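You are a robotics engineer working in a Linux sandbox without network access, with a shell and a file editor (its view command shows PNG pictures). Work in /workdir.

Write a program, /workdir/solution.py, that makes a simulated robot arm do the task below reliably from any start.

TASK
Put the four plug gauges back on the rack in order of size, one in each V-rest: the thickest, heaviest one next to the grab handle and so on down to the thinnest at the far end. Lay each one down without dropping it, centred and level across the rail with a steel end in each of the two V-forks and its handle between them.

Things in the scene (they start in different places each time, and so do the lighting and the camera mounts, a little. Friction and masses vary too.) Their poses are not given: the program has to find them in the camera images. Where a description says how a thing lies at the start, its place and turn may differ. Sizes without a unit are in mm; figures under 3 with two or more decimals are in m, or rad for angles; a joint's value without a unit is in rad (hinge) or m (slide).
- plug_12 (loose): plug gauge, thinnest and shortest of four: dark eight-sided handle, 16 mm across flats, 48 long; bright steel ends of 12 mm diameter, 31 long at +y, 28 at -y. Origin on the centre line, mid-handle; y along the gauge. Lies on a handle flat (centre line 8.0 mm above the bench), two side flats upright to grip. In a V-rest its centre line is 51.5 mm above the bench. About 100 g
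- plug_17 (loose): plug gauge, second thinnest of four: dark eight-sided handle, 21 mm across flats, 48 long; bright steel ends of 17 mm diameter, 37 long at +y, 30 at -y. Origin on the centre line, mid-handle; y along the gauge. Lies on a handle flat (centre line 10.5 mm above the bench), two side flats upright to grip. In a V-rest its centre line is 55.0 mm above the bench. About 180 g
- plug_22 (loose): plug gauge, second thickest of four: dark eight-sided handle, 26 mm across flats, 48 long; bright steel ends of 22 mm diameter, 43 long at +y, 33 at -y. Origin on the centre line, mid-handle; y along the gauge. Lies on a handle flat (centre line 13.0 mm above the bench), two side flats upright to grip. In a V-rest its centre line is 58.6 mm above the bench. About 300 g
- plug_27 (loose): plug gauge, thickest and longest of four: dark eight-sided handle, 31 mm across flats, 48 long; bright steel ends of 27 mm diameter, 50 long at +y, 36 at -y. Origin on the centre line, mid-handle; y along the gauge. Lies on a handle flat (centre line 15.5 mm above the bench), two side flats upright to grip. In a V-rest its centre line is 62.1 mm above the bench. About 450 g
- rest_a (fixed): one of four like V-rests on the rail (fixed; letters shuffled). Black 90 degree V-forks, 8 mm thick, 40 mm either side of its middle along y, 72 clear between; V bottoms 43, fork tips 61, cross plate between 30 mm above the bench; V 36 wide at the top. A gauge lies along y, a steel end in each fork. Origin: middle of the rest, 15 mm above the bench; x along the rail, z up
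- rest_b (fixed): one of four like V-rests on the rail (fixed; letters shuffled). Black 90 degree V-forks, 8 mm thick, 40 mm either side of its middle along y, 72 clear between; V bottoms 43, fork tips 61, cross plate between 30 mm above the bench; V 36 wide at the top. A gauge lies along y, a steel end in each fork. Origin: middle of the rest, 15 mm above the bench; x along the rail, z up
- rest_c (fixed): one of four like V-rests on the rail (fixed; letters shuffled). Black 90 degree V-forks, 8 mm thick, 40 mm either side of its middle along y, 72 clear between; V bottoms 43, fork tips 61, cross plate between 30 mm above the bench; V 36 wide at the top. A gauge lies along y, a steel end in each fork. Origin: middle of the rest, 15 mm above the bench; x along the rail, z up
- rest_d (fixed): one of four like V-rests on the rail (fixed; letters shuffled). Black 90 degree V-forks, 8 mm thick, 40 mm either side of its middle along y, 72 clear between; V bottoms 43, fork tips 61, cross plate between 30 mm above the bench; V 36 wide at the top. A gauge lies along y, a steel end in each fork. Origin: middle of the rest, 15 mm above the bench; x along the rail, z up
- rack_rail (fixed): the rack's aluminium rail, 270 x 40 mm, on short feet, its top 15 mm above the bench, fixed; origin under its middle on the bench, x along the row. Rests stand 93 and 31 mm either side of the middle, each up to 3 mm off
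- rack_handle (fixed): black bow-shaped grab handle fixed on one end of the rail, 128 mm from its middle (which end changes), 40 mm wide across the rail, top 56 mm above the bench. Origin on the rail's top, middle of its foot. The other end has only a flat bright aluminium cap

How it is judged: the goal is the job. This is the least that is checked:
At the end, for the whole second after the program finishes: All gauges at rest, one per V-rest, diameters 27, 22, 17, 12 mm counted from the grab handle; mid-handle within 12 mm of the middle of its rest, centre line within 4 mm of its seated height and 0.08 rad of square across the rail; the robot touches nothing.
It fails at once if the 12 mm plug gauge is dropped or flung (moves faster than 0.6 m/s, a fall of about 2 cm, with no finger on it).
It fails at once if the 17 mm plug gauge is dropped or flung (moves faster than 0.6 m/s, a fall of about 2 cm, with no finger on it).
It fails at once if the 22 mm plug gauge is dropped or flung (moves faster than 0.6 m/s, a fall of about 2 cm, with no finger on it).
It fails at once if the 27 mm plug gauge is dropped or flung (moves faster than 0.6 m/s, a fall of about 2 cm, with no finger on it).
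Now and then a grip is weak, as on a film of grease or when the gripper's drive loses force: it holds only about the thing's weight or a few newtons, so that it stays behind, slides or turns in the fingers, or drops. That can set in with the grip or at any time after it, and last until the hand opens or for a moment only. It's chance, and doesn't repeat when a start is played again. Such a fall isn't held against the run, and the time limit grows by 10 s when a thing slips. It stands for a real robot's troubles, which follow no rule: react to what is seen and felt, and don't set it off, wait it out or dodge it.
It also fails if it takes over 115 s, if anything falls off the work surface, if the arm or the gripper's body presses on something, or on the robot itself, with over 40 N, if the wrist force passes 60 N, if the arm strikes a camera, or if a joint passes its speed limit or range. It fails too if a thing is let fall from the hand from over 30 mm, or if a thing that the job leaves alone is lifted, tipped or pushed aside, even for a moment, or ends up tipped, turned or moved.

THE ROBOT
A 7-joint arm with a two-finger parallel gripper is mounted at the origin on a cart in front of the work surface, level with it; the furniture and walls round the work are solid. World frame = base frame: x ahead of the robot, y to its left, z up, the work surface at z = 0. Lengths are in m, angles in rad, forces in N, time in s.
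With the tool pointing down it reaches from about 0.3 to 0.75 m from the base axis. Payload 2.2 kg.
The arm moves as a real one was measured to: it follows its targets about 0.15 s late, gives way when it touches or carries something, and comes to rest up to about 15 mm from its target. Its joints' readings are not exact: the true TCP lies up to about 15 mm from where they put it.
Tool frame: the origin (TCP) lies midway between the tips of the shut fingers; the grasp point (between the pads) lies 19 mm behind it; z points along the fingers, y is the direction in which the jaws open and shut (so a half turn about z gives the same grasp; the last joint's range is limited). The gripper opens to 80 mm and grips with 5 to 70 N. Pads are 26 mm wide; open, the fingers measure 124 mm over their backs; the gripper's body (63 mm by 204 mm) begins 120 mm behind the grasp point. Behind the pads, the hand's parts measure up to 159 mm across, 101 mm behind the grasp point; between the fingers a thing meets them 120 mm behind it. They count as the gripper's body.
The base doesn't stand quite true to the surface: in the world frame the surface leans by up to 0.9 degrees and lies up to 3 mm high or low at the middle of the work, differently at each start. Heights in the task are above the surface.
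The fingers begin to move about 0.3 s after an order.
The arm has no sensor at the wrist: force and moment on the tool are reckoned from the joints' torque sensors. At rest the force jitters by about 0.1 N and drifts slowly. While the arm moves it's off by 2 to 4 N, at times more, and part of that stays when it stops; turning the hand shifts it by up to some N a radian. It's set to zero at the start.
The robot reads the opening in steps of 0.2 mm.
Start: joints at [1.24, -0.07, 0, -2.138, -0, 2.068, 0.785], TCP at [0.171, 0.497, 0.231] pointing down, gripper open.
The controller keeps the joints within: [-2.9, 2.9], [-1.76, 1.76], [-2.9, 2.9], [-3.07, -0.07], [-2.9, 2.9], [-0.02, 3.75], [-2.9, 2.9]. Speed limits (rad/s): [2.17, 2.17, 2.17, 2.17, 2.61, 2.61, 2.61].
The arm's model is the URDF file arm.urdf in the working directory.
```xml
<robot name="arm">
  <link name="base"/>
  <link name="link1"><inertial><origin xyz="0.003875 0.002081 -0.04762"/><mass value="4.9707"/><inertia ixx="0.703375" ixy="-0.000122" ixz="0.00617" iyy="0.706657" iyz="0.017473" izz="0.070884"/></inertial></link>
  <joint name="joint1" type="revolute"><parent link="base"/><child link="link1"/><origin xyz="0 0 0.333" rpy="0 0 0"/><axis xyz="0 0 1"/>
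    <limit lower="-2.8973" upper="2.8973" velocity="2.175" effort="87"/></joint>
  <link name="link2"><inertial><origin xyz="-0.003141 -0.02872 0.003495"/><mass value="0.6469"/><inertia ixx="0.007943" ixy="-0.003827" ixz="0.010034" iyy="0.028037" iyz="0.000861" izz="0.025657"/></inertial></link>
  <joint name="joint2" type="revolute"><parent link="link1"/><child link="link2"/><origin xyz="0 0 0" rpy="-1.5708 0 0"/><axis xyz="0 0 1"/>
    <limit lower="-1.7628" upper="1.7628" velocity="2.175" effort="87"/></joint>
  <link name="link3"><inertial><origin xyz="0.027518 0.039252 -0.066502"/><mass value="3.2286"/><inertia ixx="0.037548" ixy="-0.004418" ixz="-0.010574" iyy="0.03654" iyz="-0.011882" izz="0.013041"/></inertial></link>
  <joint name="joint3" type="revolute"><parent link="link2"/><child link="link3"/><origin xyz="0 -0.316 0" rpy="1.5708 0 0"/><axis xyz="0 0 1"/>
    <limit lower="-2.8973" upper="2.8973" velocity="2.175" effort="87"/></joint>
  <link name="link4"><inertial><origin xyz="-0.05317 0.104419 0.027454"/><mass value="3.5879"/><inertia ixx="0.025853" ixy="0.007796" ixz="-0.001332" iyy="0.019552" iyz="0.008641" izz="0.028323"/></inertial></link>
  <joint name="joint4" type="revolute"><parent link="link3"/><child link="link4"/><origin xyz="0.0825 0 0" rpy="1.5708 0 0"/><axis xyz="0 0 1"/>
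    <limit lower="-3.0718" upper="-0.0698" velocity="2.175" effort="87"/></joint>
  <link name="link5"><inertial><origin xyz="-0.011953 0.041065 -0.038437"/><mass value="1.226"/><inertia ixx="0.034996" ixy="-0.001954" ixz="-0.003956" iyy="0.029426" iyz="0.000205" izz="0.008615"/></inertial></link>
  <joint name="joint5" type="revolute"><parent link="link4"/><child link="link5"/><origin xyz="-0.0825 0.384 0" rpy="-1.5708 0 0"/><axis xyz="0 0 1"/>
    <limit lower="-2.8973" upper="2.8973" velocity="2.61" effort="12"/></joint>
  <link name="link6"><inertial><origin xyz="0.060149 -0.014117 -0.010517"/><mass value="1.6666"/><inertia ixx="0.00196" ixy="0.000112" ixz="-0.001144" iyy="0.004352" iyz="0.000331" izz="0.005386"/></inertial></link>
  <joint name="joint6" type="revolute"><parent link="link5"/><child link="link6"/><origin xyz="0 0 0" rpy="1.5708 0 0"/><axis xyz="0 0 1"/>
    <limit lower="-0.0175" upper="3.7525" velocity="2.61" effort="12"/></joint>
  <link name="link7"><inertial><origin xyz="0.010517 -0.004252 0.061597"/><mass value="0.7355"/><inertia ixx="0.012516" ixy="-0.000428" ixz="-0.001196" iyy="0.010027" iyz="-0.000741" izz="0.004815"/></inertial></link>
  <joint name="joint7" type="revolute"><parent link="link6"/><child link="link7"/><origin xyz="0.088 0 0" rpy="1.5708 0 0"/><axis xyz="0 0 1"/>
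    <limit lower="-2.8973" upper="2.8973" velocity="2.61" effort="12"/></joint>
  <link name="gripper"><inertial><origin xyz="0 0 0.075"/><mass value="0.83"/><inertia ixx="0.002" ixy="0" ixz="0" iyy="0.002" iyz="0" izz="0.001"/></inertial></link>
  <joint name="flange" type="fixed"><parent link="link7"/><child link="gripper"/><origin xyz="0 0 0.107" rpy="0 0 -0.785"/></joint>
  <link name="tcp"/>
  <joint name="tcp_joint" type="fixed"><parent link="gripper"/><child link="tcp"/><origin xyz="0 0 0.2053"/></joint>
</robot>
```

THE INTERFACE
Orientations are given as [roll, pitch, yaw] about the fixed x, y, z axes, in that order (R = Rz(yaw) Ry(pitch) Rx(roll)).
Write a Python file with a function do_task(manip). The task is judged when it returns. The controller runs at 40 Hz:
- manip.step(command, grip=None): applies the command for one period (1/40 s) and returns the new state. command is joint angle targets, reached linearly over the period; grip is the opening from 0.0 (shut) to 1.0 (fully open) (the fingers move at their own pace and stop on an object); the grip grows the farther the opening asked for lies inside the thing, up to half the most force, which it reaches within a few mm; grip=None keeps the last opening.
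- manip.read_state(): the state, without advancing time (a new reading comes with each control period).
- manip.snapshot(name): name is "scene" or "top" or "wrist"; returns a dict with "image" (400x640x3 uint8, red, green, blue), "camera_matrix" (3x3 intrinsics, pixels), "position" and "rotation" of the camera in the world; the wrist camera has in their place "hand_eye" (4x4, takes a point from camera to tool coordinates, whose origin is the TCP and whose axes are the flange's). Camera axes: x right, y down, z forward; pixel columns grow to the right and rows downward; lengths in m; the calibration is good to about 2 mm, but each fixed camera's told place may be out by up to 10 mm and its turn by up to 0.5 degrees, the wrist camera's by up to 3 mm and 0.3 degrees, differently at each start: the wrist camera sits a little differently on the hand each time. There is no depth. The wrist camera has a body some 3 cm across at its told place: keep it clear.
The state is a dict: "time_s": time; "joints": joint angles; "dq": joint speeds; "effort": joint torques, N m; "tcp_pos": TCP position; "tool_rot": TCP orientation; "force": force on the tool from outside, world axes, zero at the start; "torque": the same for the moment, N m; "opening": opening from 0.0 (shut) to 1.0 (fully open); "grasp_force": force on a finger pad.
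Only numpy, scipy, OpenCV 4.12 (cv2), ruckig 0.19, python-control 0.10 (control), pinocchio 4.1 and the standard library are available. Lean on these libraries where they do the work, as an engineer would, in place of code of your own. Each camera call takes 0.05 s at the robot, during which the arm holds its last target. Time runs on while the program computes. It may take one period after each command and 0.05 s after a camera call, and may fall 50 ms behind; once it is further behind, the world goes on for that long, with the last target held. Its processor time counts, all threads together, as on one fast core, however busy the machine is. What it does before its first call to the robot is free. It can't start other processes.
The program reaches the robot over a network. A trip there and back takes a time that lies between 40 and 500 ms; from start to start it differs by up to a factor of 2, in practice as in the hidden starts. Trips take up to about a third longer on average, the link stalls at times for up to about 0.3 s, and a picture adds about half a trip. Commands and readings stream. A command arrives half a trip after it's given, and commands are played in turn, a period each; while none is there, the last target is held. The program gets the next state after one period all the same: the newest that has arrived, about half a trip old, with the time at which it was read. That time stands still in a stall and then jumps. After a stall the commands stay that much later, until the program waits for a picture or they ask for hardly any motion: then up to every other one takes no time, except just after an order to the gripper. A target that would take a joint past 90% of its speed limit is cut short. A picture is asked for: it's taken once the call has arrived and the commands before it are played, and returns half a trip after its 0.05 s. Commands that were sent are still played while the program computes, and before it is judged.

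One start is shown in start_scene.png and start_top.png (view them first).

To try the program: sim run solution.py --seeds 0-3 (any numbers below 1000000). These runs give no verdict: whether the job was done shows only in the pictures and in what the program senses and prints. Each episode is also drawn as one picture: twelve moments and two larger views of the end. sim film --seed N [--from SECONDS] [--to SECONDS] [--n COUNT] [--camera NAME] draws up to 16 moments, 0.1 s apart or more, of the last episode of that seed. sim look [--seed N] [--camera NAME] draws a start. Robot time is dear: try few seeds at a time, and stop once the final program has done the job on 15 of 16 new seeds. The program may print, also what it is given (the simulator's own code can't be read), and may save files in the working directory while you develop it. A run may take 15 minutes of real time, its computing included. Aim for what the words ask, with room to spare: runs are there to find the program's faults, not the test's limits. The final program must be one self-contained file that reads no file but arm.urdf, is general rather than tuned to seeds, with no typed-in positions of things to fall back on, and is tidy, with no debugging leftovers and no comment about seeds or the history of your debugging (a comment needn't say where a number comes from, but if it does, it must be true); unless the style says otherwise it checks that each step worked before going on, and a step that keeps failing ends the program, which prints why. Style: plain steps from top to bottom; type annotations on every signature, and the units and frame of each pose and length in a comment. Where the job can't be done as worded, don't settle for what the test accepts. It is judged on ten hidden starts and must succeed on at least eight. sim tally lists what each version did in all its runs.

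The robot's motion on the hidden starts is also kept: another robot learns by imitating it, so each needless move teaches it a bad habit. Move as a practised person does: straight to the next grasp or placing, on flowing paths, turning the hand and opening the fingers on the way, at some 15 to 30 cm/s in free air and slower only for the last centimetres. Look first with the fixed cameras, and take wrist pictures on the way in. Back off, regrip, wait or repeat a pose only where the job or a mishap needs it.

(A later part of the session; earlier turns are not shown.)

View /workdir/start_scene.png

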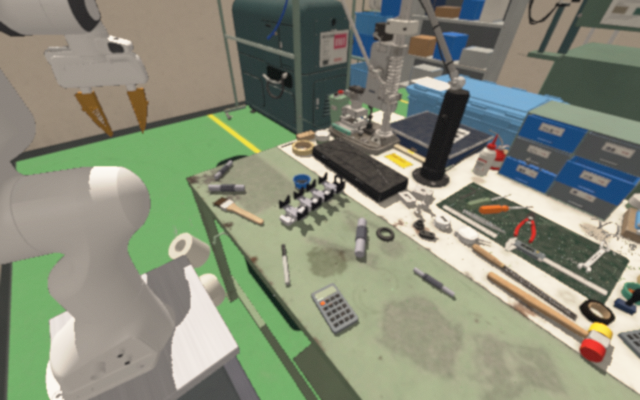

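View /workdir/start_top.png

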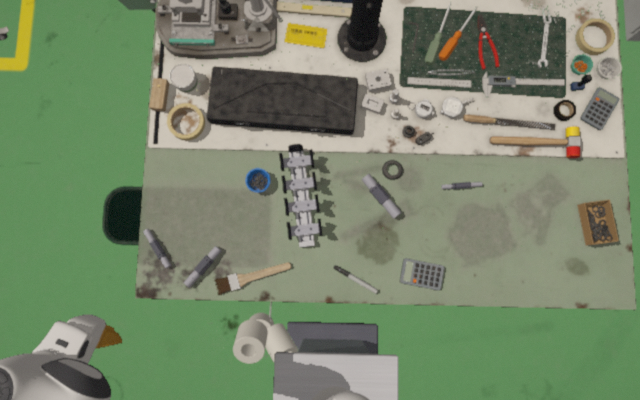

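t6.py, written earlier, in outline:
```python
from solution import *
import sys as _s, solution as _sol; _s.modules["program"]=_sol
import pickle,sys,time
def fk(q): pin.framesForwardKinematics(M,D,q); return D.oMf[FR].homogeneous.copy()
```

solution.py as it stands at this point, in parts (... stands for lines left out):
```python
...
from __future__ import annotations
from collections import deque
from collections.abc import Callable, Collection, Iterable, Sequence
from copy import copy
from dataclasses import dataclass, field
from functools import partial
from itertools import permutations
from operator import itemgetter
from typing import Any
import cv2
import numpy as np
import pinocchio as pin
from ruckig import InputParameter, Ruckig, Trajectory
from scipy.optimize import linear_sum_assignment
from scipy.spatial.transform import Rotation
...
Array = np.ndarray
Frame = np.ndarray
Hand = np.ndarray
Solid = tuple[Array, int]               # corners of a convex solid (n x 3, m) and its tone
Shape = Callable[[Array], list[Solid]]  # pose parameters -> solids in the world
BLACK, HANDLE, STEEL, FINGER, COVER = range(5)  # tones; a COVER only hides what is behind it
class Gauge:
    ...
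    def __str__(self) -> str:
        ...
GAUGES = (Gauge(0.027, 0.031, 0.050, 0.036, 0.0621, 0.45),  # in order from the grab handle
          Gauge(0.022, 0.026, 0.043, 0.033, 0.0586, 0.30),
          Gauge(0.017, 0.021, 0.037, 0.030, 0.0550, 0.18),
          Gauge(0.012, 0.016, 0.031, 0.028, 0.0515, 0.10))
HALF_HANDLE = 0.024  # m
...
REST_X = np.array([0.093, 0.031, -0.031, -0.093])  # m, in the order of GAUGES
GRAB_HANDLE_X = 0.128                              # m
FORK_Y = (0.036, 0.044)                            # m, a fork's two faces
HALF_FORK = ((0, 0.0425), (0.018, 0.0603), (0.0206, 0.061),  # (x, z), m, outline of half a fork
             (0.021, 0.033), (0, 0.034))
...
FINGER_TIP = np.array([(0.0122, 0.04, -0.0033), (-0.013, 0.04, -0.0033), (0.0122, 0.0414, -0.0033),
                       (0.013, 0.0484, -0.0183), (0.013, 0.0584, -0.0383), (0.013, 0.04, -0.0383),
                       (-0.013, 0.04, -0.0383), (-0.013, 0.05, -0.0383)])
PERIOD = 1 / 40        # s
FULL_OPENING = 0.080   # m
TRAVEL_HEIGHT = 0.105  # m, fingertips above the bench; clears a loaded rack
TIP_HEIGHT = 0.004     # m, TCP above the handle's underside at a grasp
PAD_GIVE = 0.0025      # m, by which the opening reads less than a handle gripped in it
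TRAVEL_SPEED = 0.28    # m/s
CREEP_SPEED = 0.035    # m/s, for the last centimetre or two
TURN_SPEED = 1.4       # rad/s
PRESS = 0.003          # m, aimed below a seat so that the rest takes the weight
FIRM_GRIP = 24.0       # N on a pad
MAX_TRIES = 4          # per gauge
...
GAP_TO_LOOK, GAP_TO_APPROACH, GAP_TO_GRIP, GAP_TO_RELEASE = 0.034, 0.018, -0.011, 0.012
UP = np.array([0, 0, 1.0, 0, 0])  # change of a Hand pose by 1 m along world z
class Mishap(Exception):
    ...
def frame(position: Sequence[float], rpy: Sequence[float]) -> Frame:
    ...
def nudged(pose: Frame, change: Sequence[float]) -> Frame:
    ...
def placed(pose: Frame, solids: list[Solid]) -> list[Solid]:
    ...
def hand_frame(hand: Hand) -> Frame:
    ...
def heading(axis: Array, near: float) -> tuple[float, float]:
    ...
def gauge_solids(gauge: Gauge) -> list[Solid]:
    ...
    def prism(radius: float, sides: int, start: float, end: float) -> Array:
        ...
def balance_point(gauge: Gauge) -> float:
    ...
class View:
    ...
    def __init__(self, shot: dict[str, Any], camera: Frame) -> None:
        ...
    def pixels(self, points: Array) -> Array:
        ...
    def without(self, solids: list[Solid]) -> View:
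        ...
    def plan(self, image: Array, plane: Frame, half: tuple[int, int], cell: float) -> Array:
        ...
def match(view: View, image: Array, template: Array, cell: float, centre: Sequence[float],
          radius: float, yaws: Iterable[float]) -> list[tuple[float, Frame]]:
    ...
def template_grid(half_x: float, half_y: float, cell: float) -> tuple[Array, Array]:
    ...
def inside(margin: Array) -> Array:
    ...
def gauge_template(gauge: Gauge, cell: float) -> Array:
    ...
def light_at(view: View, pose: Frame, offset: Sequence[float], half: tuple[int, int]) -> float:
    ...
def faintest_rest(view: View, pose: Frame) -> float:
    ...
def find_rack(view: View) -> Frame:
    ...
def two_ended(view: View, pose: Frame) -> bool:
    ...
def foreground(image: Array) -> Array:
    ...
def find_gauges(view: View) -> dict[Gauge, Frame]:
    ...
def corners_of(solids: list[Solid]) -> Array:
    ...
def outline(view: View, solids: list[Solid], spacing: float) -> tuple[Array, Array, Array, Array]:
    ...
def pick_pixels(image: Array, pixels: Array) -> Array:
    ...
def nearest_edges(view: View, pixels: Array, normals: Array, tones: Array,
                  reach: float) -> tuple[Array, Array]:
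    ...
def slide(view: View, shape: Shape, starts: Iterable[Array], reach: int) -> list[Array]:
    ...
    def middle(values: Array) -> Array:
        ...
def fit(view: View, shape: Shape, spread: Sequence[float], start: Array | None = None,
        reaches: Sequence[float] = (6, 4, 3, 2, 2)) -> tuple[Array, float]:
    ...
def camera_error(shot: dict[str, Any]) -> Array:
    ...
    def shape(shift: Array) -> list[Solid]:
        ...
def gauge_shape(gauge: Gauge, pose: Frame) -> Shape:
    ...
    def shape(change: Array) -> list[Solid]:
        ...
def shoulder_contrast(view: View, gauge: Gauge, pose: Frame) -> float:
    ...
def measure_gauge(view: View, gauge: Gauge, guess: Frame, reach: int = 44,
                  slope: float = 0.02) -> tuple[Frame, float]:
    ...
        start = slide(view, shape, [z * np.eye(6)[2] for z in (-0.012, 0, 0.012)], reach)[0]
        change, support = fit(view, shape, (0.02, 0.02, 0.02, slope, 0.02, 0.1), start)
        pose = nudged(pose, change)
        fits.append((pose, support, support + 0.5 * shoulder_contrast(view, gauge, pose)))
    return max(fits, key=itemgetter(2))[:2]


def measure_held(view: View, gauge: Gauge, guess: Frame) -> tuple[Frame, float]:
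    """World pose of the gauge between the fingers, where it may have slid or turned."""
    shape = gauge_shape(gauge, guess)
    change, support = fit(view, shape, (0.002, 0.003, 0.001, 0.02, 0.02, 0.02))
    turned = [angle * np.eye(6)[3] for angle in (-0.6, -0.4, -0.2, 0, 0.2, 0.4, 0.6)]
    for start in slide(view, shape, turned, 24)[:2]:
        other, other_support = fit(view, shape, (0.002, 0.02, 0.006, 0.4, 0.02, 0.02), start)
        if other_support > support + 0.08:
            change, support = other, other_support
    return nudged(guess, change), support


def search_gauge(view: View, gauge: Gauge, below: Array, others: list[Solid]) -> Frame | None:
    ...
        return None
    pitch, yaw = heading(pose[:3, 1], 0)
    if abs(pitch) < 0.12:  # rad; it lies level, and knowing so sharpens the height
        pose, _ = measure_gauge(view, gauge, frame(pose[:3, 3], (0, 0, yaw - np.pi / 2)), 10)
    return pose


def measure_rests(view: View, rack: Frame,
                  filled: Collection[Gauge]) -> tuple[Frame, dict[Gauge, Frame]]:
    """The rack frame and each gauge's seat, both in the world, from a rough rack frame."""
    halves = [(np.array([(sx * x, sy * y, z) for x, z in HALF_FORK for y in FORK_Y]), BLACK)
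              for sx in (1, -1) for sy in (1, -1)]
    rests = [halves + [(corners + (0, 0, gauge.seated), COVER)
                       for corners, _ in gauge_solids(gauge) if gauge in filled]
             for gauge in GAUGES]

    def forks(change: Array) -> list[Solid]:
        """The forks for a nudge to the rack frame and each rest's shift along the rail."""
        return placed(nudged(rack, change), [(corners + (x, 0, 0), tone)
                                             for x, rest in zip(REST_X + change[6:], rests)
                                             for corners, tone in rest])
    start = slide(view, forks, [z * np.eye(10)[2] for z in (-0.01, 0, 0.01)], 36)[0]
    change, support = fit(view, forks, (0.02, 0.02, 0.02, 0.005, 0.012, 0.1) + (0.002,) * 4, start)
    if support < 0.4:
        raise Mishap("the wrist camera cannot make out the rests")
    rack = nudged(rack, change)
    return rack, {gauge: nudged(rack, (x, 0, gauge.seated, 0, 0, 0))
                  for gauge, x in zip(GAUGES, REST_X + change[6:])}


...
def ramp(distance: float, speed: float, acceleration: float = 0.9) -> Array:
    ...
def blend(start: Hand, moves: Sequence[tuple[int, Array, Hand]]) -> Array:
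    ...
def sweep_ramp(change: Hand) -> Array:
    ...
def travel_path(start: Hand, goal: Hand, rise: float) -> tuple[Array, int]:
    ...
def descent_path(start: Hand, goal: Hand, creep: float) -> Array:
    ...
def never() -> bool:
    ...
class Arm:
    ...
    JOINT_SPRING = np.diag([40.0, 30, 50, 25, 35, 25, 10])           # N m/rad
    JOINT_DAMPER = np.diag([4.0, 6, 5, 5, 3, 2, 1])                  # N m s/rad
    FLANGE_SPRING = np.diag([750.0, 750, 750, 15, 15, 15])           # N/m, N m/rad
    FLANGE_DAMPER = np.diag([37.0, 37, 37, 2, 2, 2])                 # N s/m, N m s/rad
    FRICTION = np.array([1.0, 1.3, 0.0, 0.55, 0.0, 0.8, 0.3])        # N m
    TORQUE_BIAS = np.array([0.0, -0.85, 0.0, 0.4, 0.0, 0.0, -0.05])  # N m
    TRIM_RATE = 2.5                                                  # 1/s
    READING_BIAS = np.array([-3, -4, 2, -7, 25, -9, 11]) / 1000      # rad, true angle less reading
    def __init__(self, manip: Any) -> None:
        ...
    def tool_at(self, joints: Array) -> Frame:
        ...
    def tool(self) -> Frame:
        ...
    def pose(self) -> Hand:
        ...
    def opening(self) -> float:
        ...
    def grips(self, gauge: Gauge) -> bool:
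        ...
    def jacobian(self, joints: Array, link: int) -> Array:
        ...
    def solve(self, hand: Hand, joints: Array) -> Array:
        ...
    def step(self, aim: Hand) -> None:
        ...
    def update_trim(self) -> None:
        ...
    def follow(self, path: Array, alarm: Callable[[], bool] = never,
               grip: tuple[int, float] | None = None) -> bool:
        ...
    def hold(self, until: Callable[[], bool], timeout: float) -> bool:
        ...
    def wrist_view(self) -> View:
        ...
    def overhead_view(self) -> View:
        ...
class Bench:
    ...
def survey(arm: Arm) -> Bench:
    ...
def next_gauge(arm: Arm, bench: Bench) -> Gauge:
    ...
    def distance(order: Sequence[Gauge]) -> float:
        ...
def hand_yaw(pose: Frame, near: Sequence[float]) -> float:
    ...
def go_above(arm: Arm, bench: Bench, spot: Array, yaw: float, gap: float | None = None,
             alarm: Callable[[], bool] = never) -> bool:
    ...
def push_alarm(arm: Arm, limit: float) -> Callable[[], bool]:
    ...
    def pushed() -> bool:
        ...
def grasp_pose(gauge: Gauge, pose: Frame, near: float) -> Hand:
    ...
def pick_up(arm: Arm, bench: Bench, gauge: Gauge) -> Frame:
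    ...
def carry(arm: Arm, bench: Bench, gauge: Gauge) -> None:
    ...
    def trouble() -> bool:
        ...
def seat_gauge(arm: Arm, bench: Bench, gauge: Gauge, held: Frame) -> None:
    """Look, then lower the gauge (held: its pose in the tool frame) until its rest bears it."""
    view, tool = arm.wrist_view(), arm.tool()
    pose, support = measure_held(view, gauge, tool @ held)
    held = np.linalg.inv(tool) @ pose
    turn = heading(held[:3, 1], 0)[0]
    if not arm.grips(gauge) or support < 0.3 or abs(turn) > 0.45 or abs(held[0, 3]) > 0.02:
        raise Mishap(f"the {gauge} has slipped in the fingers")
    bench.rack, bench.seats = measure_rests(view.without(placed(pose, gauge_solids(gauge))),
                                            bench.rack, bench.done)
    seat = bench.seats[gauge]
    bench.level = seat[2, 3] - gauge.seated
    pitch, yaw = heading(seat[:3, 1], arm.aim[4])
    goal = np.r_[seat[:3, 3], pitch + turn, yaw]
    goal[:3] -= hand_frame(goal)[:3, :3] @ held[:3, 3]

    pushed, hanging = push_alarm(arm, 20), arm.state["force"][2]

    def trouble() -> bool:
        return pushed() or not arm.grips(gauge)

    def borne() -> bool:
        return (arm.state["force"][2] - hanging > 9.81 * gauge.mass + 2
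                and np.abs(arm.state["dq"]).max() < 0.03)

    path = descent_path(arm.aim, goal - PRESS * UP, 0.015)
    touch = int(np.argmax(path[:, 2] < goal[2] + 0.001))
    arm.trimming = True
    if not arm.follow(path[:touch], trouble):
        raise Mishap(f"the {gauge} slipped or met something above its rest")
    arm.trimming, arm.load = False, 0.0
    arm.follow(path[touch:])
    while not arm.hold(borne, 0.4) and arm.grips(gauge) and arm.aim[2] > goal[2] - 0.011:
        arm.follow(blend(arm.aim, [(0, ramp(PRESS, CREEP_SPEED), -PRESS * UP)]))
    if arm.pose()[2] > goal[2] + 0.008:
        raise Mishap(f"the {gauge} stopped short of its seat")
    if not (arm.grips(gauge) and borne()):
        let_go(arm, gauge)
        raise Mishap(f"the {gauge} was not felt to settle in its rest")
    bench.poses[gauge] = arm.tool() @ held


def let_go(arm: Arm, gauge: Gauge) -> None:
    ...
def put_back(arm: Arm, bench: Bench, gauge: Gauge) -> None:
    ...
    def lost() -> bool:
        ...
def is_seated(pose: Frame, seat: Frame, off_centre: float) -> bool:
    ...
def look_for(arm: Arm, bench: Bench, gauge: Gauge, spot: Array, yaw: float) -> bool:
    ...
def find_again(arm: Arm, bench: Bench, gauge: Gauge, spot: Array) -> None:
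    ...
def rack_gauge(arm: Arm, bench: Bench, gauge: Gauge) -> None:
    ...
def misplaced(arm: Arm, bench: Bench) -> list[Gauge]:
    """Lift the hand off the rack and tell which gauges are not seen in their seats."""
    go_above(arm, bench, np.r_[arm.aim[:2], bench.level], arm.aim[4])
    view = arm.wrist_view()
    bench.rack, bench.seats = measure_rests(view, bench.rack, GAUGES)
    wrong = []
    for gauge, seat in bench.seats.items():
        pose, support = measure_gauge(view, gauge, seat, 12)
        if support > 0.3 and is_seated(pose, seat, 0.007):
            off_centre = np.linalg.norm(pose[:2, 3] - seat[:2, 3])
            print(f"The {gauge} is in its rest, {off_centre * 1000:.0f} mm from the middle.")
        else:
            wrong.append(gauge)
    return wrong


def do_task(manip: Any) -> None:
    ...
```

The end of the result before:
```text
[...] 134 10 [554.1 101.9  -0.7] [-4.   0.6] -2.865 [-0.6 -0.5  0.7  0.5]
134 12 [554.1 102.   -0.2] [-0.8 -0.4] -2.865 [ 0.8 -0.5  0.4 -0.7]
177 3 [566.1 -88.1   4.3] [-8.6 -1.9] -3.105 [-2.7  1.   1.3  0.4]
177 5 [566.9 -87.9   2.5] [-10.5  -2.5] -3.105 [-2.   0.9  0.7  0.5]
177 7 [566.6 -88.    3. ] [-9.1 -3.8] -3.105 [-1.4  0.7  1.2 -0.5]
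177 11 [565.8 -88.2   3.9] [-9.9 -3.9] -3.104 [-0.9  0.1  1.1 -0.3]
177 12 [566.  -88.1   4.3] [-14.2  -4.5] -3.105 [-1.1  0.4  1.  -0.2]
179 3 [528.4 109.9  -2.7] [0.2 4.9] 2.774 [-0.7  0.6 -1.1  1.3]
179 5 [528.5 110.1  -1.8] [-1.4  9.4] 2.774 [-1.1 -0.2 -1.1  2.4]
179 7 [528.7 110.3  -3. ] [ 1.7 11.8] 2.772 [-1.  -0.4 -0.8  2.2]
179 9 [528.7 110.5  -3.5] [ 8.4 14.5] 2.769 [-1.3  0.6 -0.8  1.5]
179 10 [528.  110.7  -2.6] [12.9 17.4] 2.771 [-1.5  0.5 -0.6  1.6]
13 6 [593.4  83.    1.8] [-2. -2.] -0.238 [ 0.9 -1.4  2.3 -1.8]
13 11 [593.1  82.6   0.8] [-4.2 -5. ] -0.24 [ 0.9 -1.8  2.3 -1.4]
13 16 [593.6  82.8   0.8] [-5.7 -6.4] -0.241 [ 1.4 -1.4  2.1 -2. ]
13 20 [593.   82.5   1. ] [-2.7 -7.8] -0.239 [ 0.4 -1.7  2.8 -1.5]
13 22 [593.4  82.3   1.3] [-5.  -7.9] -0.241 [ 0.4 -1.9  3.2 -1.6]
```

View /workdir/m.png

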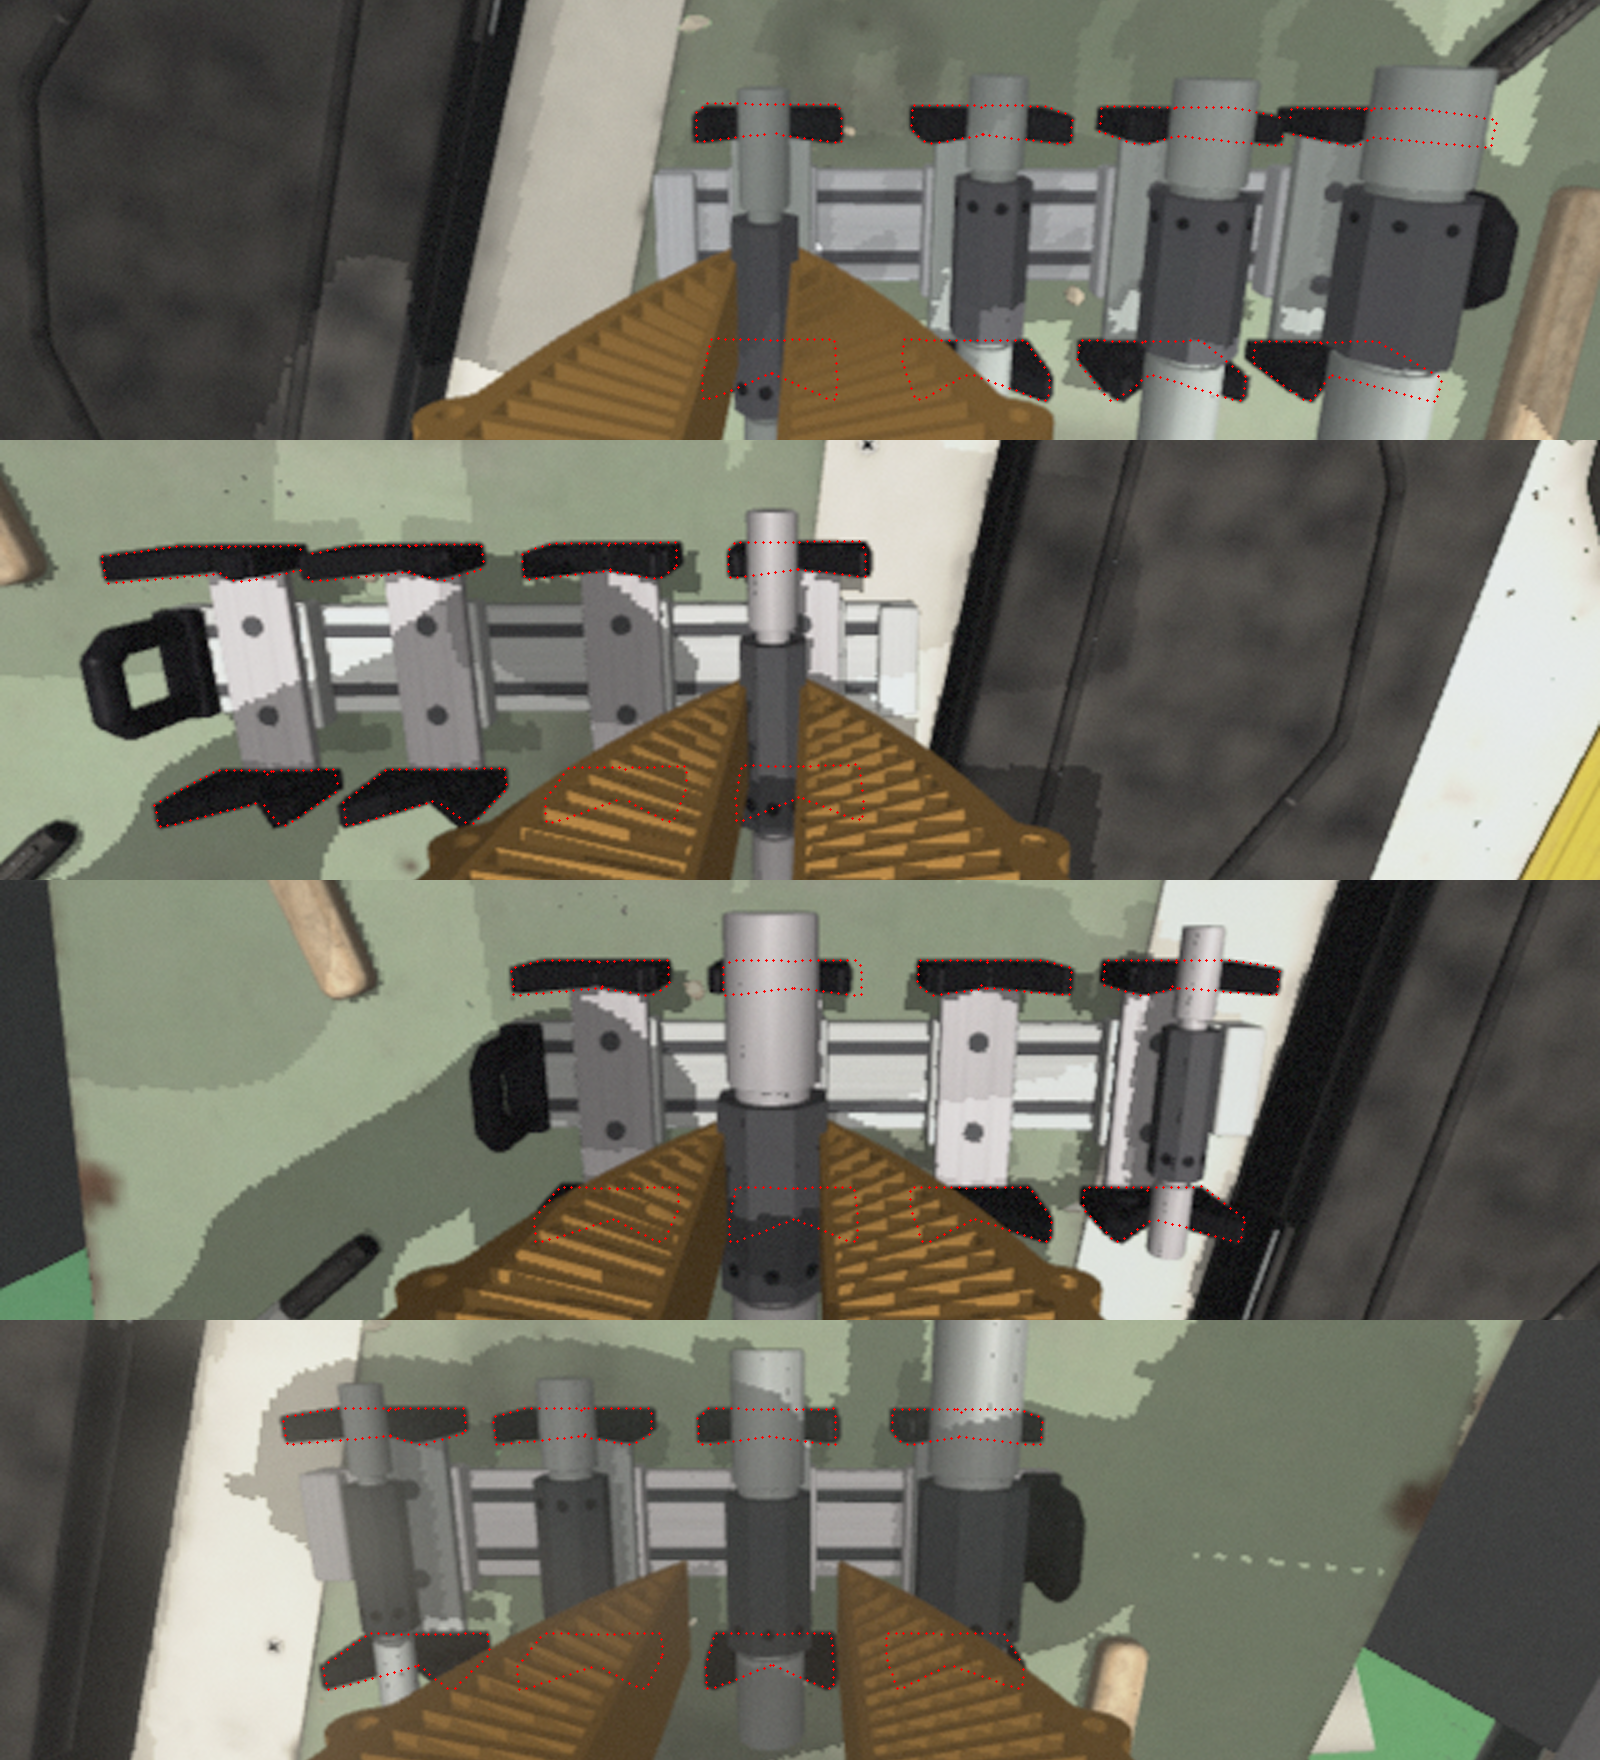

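```bash
cd /workdir; python - <<'E'
s=open('solution.py').read()
def rep(a,b):
    global s
    assert a in s,a
    s=s.replace(a,b)
rep('''def measure_rests(view: View, rack: Frame,
''','''def measure_rests(view: View, rack: Frame, seats: dict[Gauge, Frame],
''')
rep('''    """The rack frame and each gauge's seat, both in the world, from a rough rack frame."""
''','''    """The rack frame and each gauge's seat, all in the world, from earlier estimates of them."""
    rest_x = np.array([(np.linalg.inv(rack) @ seats[gauge])[0, 3] for gauge in GAUGES])  # m
    rack = frame(rack[:3, 3], (0, 0, np.arctan2(rack[1, 0], rack[0, 0])))
''')
rep("REST_X + change[6:]","rest_x + change[6:]")
rep("bench.rack, bench.done)","bench.rack, bench.seats, bench.done)")
rep("measure_rests(view, bench.rack, GAUGES)","measure_rests(view, bench.rack, bench.seats, GAUGES)")
rep("if support > 0.3 and is_seated","if support > 0.22 and is_seated")
open('solution.py','w').write(s)
E
cat > t16.py <<'E'
from t6 import *
for k in ('184','137','134','177','179'):
    d,V=views(k); done=[]; seats=None
    for name,i,a,r in d['calls']:
        if name=='measure_held': hp=r[0]; hg=GAUGES[a[1]]
        if name=='measure_rests' and len(done)<4:
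            if seats is None: rack=a[1]; seats={g:nudged(rack,(x,0,g.seated,0,0,0)) for g,x in zip(GAUGES,REST_X)}
            rack,seats=measure_rests(V(i).without(placed(hp,gauge_solids(hg))),rack,seats,done); done.append(hg)
            print(k,hg,*[seats[g][:3,3]*1e3 for g in GAUGES],rack[2,:2]*1e3)
d,V=views('184'); L=d['log']; i=d['pics'][9][3]
for l in L[i+24:i+110:3]: print(round(l['st']['time_s'],2),round(l['aim'][2]*1e3,1),l['pos']*1e3,l['st']['force'],round(l['st']['opening']*80,1),round(l['st']['grasp_force'],1))
E
python t16.py
```

```text
184 27 mm gauge [456.8  84.5  64.1] [516.4  97.4  60.7] [576.  110.3  57.1] [641.1 124.4  53.7] [-0.8  2. ]
184 17 mm gauge [457.6  86.4  62.9] [515.5  99.1  59.5] [575.  112.2  55.9] [639.8 126.5  52.5] [-0.8 -1.5]
184 22 mm gauge [459.3  84.6  64. ] [516.9  97.2  60.5] [576.  110.1  56.9] [640.9 124.2  53.4] [0.1 1.5]
184 12 mm gauge [456.8  86.1  64.6] [515.8  98.8  61.1] [575.1 111.5  57.4] [639.6 125.4  53.8] [ 1.  -2.2]
137 12 mm gauge [501.   96.   59.6] [561.3 103.5  56. ] [625.9 111.6  52.2] [687.3 119.3  48.5] [2.6 3.6]
137 22 mm gauge [502.3  96.5  62. ] [561.5 103.9  58.5] [627.  112.1  55. ] [688.6 119.8  51.6] [-1.1  2.1]
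137 27 mm gauge [502.2  97.3  61.6] [561.1 104.4  58.2] [627.2 112.4  54.8] [689.8 120.   51.4] [-2.3  2.4]
137 17 mm gauge [502.2  96.3  61.5] [561.9 103.4  58.2] [627.4 111.2  54.8] [688.5 118.5  51.5] [-2.7  2.7]
134 12 mm gauge [464.9  74.2  60.9] [524.   91.   57.5] [584.1 108.2  54. ] [644.3 125.3  50.6] [-1.8  1.4]
134 27 mm gauge [466.3  74.6  61.1] [524.9  91.3  57.4] [584.1 108.2  53.6] [645.5 125.7  49.8] [3.6 2.4]
134 17 mm gauge [464.9  76.5  61.1] [524.2  93.5  57.8] [582.8 110.2  54.3] [643.4 127.5  50.9] [-2.  -1.6]
134 22 mm gauge [464.9  80.2  62. ] [523.5  97.3  58.5] [582.1 114.5  54.9] [642.1 132.1  51.4] [ 0.1 -0.8]
177 17 mm gauge [475.4 -91.6  65.6] [533.6 -89.4  62.7] [595.4 -87.2  59.6] [658.2 -84.8  56.6] [-8.6 -1.9]
177 22 mm gauge [476.1 -91.7  67. ] [533.9 -89.6  63.3] [595.9 -87.3  59.5] [658.6 -84.9  55.8] [ 3.2 -1.5]
177 27 mm gauge [475.1 -91.8  66.1] [533.7 -89.5  62.5] [595.7 -87.2  58.8] [659.6 -84.7  55.2] [ 1.7 -1. ]
177 12 mm gauge [476.1 -92.   66.5] [534.1 -89.7  63.2] [595.4 -87.4  59.9] [658.7 -84.9  56.6] [-3.8 -0.4]
179 12 mm gauge [442.4 143.3  59.4] [499.  121.5  55.9] [558.5  98.6  52.3] [614.1  77.2  48.8] [0.2 4.9]
179 17 mm gauge [443.1 143.4  60.2] [499.8 121.5  56.7] [558.6  98.8  53.1] [613.   77.8  49.6] [-0.1  3.9]
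179 22 mm gauge [443.5 144.   59.4] [500.4 121.9  55.8] [558.7  99.3  52.1] [613.3  78.1  48.5] [1.6 2.7]
179 27 mm gauge [444.3 144.3  59.2] [500.  122.5  55.6] [559.2  99.4  52. ] [613.1  78.3  48.5] [0.7 2.1]
32.67 60.9 [638.8 122.5  66.9] [-3.6 -5.5 -0.1] 13.4 35.0
32.75 58.3 [639.  122.7  63.1] [-3.5 -2.9  0.4] 13.4 35.0
32.83 55.7 [639.2 123.   60.5] [-3.1 -4.5 -0.6] 13.4 35.0
32.9 53.1 [639.3 123.3  58.2] [-2.2 -4.3 -1.3] 13.4 35.0
32.98 51.2 [639.4 123.6  55.9] [-3.5 -5.7 -1.7] 13.4 35.0
33.05 50.9 [639.3 123.8  53.3] [-3.2 -4.8 -0.5] 13.4 35.0
33.12 50.9 [639.3 123.8  50.9] [-2.2 -4.4 -0.9] 13.4 35.0
33.2 50.9 [639.1 123.7  50. ] [-1.8 -4.4 -1.9] 13.4 35.0
33.27 50.9 [639.1 123.7  50. ] [-1.9 -4.  -1.4] 13.4 35.0
33.35 50.9 [639.1 123.7  50. ] [-1.8 -4.3 -1.3] 13.4 35.0
33.42 50.9 [639.1 123.7  50. ] [-1.9 -3.9 -1.5] 13.4 35.0
33.49 50.8 [639.1 123.7  50. ] [-2.1 -3.8 -1.6] 13.4 35.0
33.58 49.6 [639.1 123.7  50. ] [-2.3 -4.3 -1.9] 13.4 35.0
33.65 48.1 [639.1 123.7  49.9] [-1.9 -4.5 -1.1] 13.4 35.0
33.73 47.9 [638.9 123.7  49.1] [-1.6 -4.5 -0.1] 13.4 35.0
33.79 47.9 [639.7 123.9  48.4] [-2.3 -3.2 -0.1] 13.4 35.0
33.88 47.9 [639.9 123.9  48.2] [-2.9 -3.7  1.2] 13.4 35.0
33.95 47.9 [639.9 123.9  48.2] [-2.4 -4.   0.7] 13.4 35.0
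34.02 47.9 [639.9 123.9  48.2] [-2.3 -3.9  0.8] 13.4 35.0
34.1 47.9 [639.9 123.9  48.2] [-2.2 -3.6  0.6] 13.4 35.0
34.17 47.8 [639.9 123.9  48.2] [-2.4 -3.1  0.4] 13.4 35.0
34.25 46.6 [639.9 123.9  48.2] [-2.5 -2.7  0.8] 13.4 35.0
34.33 45.1 [639.9 123.9  48.1] [-2.4 -3.   1.1] 13.4 35.0
34.39 44.9 [640.1 123.9  47.5] [-2.1 -3.5  1.5] 13.4 35.0
34.48 44.9 [640.5 124.   47.1] [-4.1 -4.3  3.2] 13.4 35.0
34.55 44.9 [640.5 124.   47.1] [-4.3 -4.   3.7] 13.4 35.0
34.62 44.9 [640.5 124.   47.1] [-4.1 -4.4  3.8] 13.4 35.0
34.7 45.6 [640.5 124.   47.1] [-4.1 -4.1  3.6] 13.4 35.0
34.77 46.9 [640.5 124.   47.1] [-4.2 -3.8  3.6] 13.4 35.0
```

```bash
cd /workdir; cat > t17.py <<'E'
from t6 import *
ims=[]
for k in ('184','137','11','9','179','134','177','8','10','12','13'):
    d,V=views(k); seen=set(); out=[]
    for name,i,a,r in d['calls']:
        if name=='measure_rests' and 4 not in seen: seen.add(4); out.append(('R',r[0][:3,3]*1e3))
        if name=='measure_gauge' and a[1] not in seen:
            seen.add(a[1]); g=GAUGES[a[1]]; out.append((str(g)[:2],r[0][:3,3]*1e3-[0,0,g.flats*500]))
            if a[1]==3 and len(ims)<7:
                v=V(i); u=outline(v,placed(r[0],gauge_solids(g)),3)[1]; c=u.mean(0).astype(int); im=cv2.resize(d['pics'][i][1]['image'][...,::-1],None,fx=7,fy=7,interpolation=cv2.INTER_CUBIC)
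                for p in u: cv2.circle(im,tuple(np.round((p+.5)*7-.5).astype(int)),1,(0,0,255),-1)
                ims.append(im[(c[1]-68)*7:(c[1]+68)*7,(c[0]-18)*7:(c[0]+18)*7])
    print(k,*[f'{n}:y{p[1]:.0f},x{p[0]:.0f},z{p[2]:.1f}' for n,p in sorted(out,key=lambda o:o[1][1])],sep='   ')
cv2.imwrite('m.png',np.hstack(ims))
E
python t17.py
```

View /workdir/m.png

```text
184   12:y-318,x530,z-8.9   17:y-219,x488,z-3.1   R:y104,x548,z2.1   22:y249,x532,z5.2   27:y379,x601,z8.0
137   17:y-320,x541,z1.5   27:y-59,x492,z0.8   R:y107,x594,z-2.7   22:y263,x663,z1.2   12:y364,x422,z-1.2
11   22:y-199,x471,z0.6   12:y-144,x526,z-0.2   R:y145,x583,z-4.2   17:y323,x486,z-2.3   27:y381,x600,z-2.0
9   27:y-260,x543,z1.4   22:y-169,x466,z1.1   R:y24,x592,z-0.1   12:y273,x445,z-1.3   17:y384,x526,z-2.5
179   27:y-359,x545,z4.1   17:y-265,x559,z2.9   R:y110,x528,z-2.7   12:y228,x430,z0.2   22:y280,x643,z-2.9
134   17:y-246,x548,z-3.8   22:y-81,x569,z-1.0   R:y100,x554,z-1.0   27:y349,x469,z2.3   12:y465,x437,z3.8
177   12:y-339,x477,z7.4   27:y-220,x495,z5.8   R:y-88,x566,z4.3   22:y305,x520,z-0.1   17:y320,x396,z-3.4
8   12:y-254,x545,z0.5   22:y-177,x466,z1.1   R:y93,x561,z-1.9   17:y263,x484,z-0.6   27:y359,x582,z-0.2
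10   22:y-260,x555,z1.4   27:y-176,x438,z2.2   R:y16,x597,z-1.0   12:y281,x455,z4.0   17:y361,x542,z5.4
12   17:y-241,x549,z3.6   27:y-164,x478,z2.7   R:y92,x556,z1.5   22:y281,x439,z-0.5   12:y381,x532,z-0.4
13   17:y-262,x574,z0.9   12:y-166,x445,z2.2   R:y83,x593,z1.8   27:y292,x437,z4.0   22:y372,x567,z4.9
```

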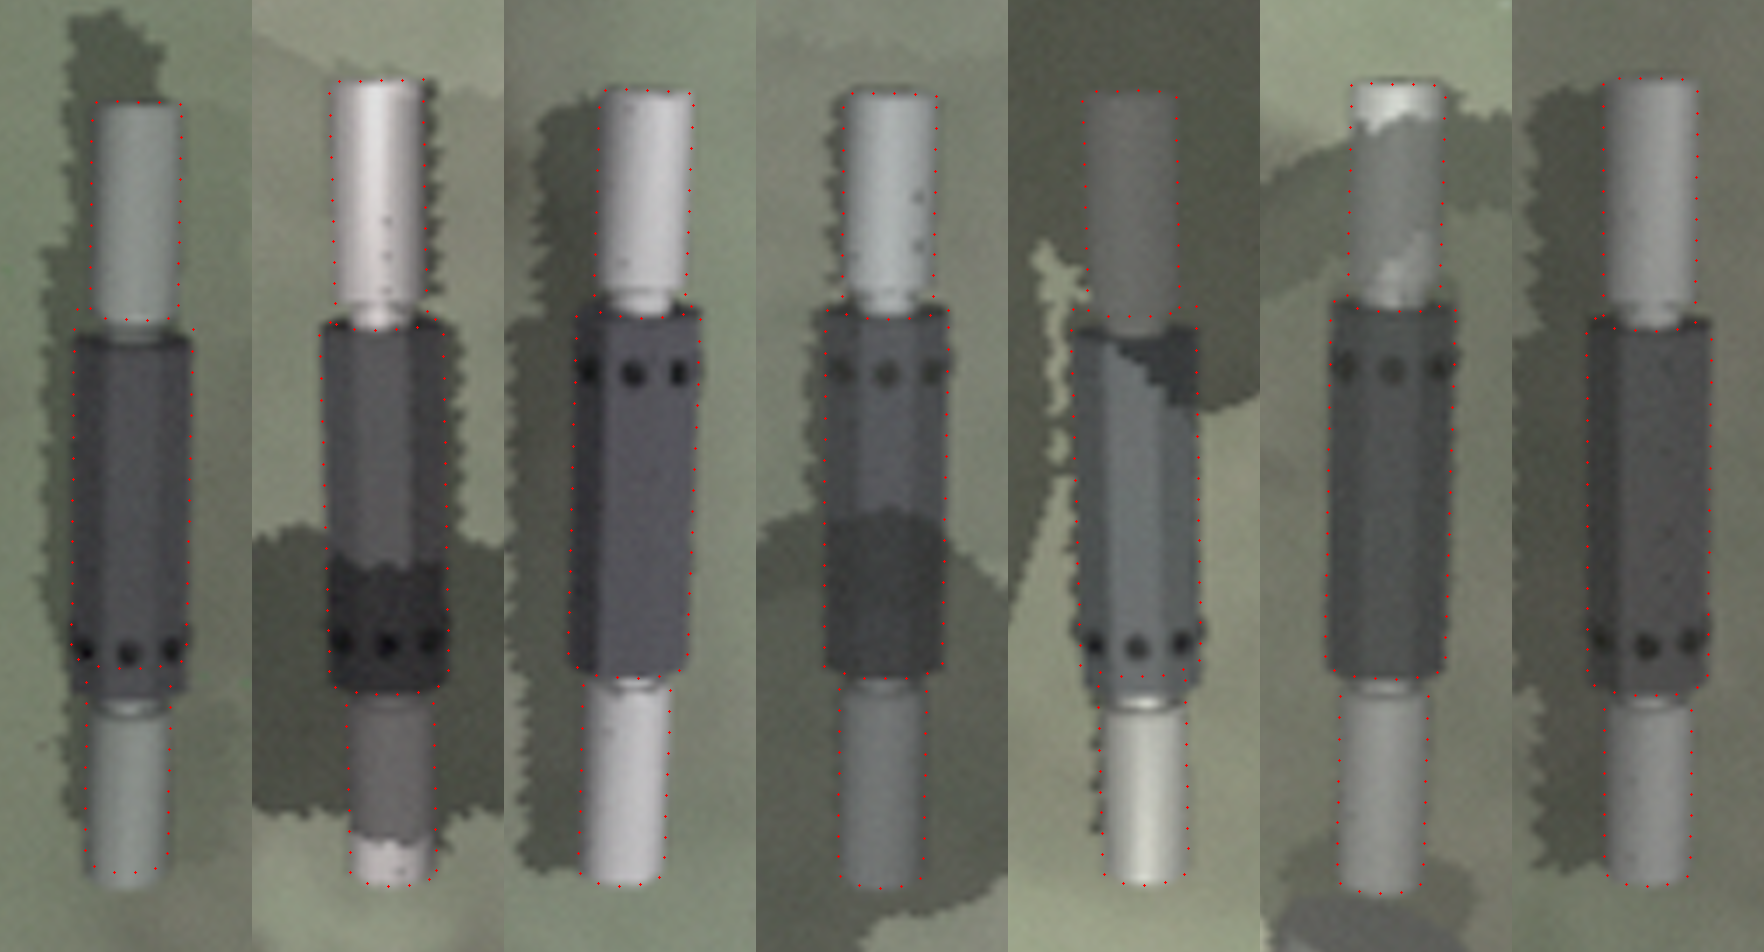

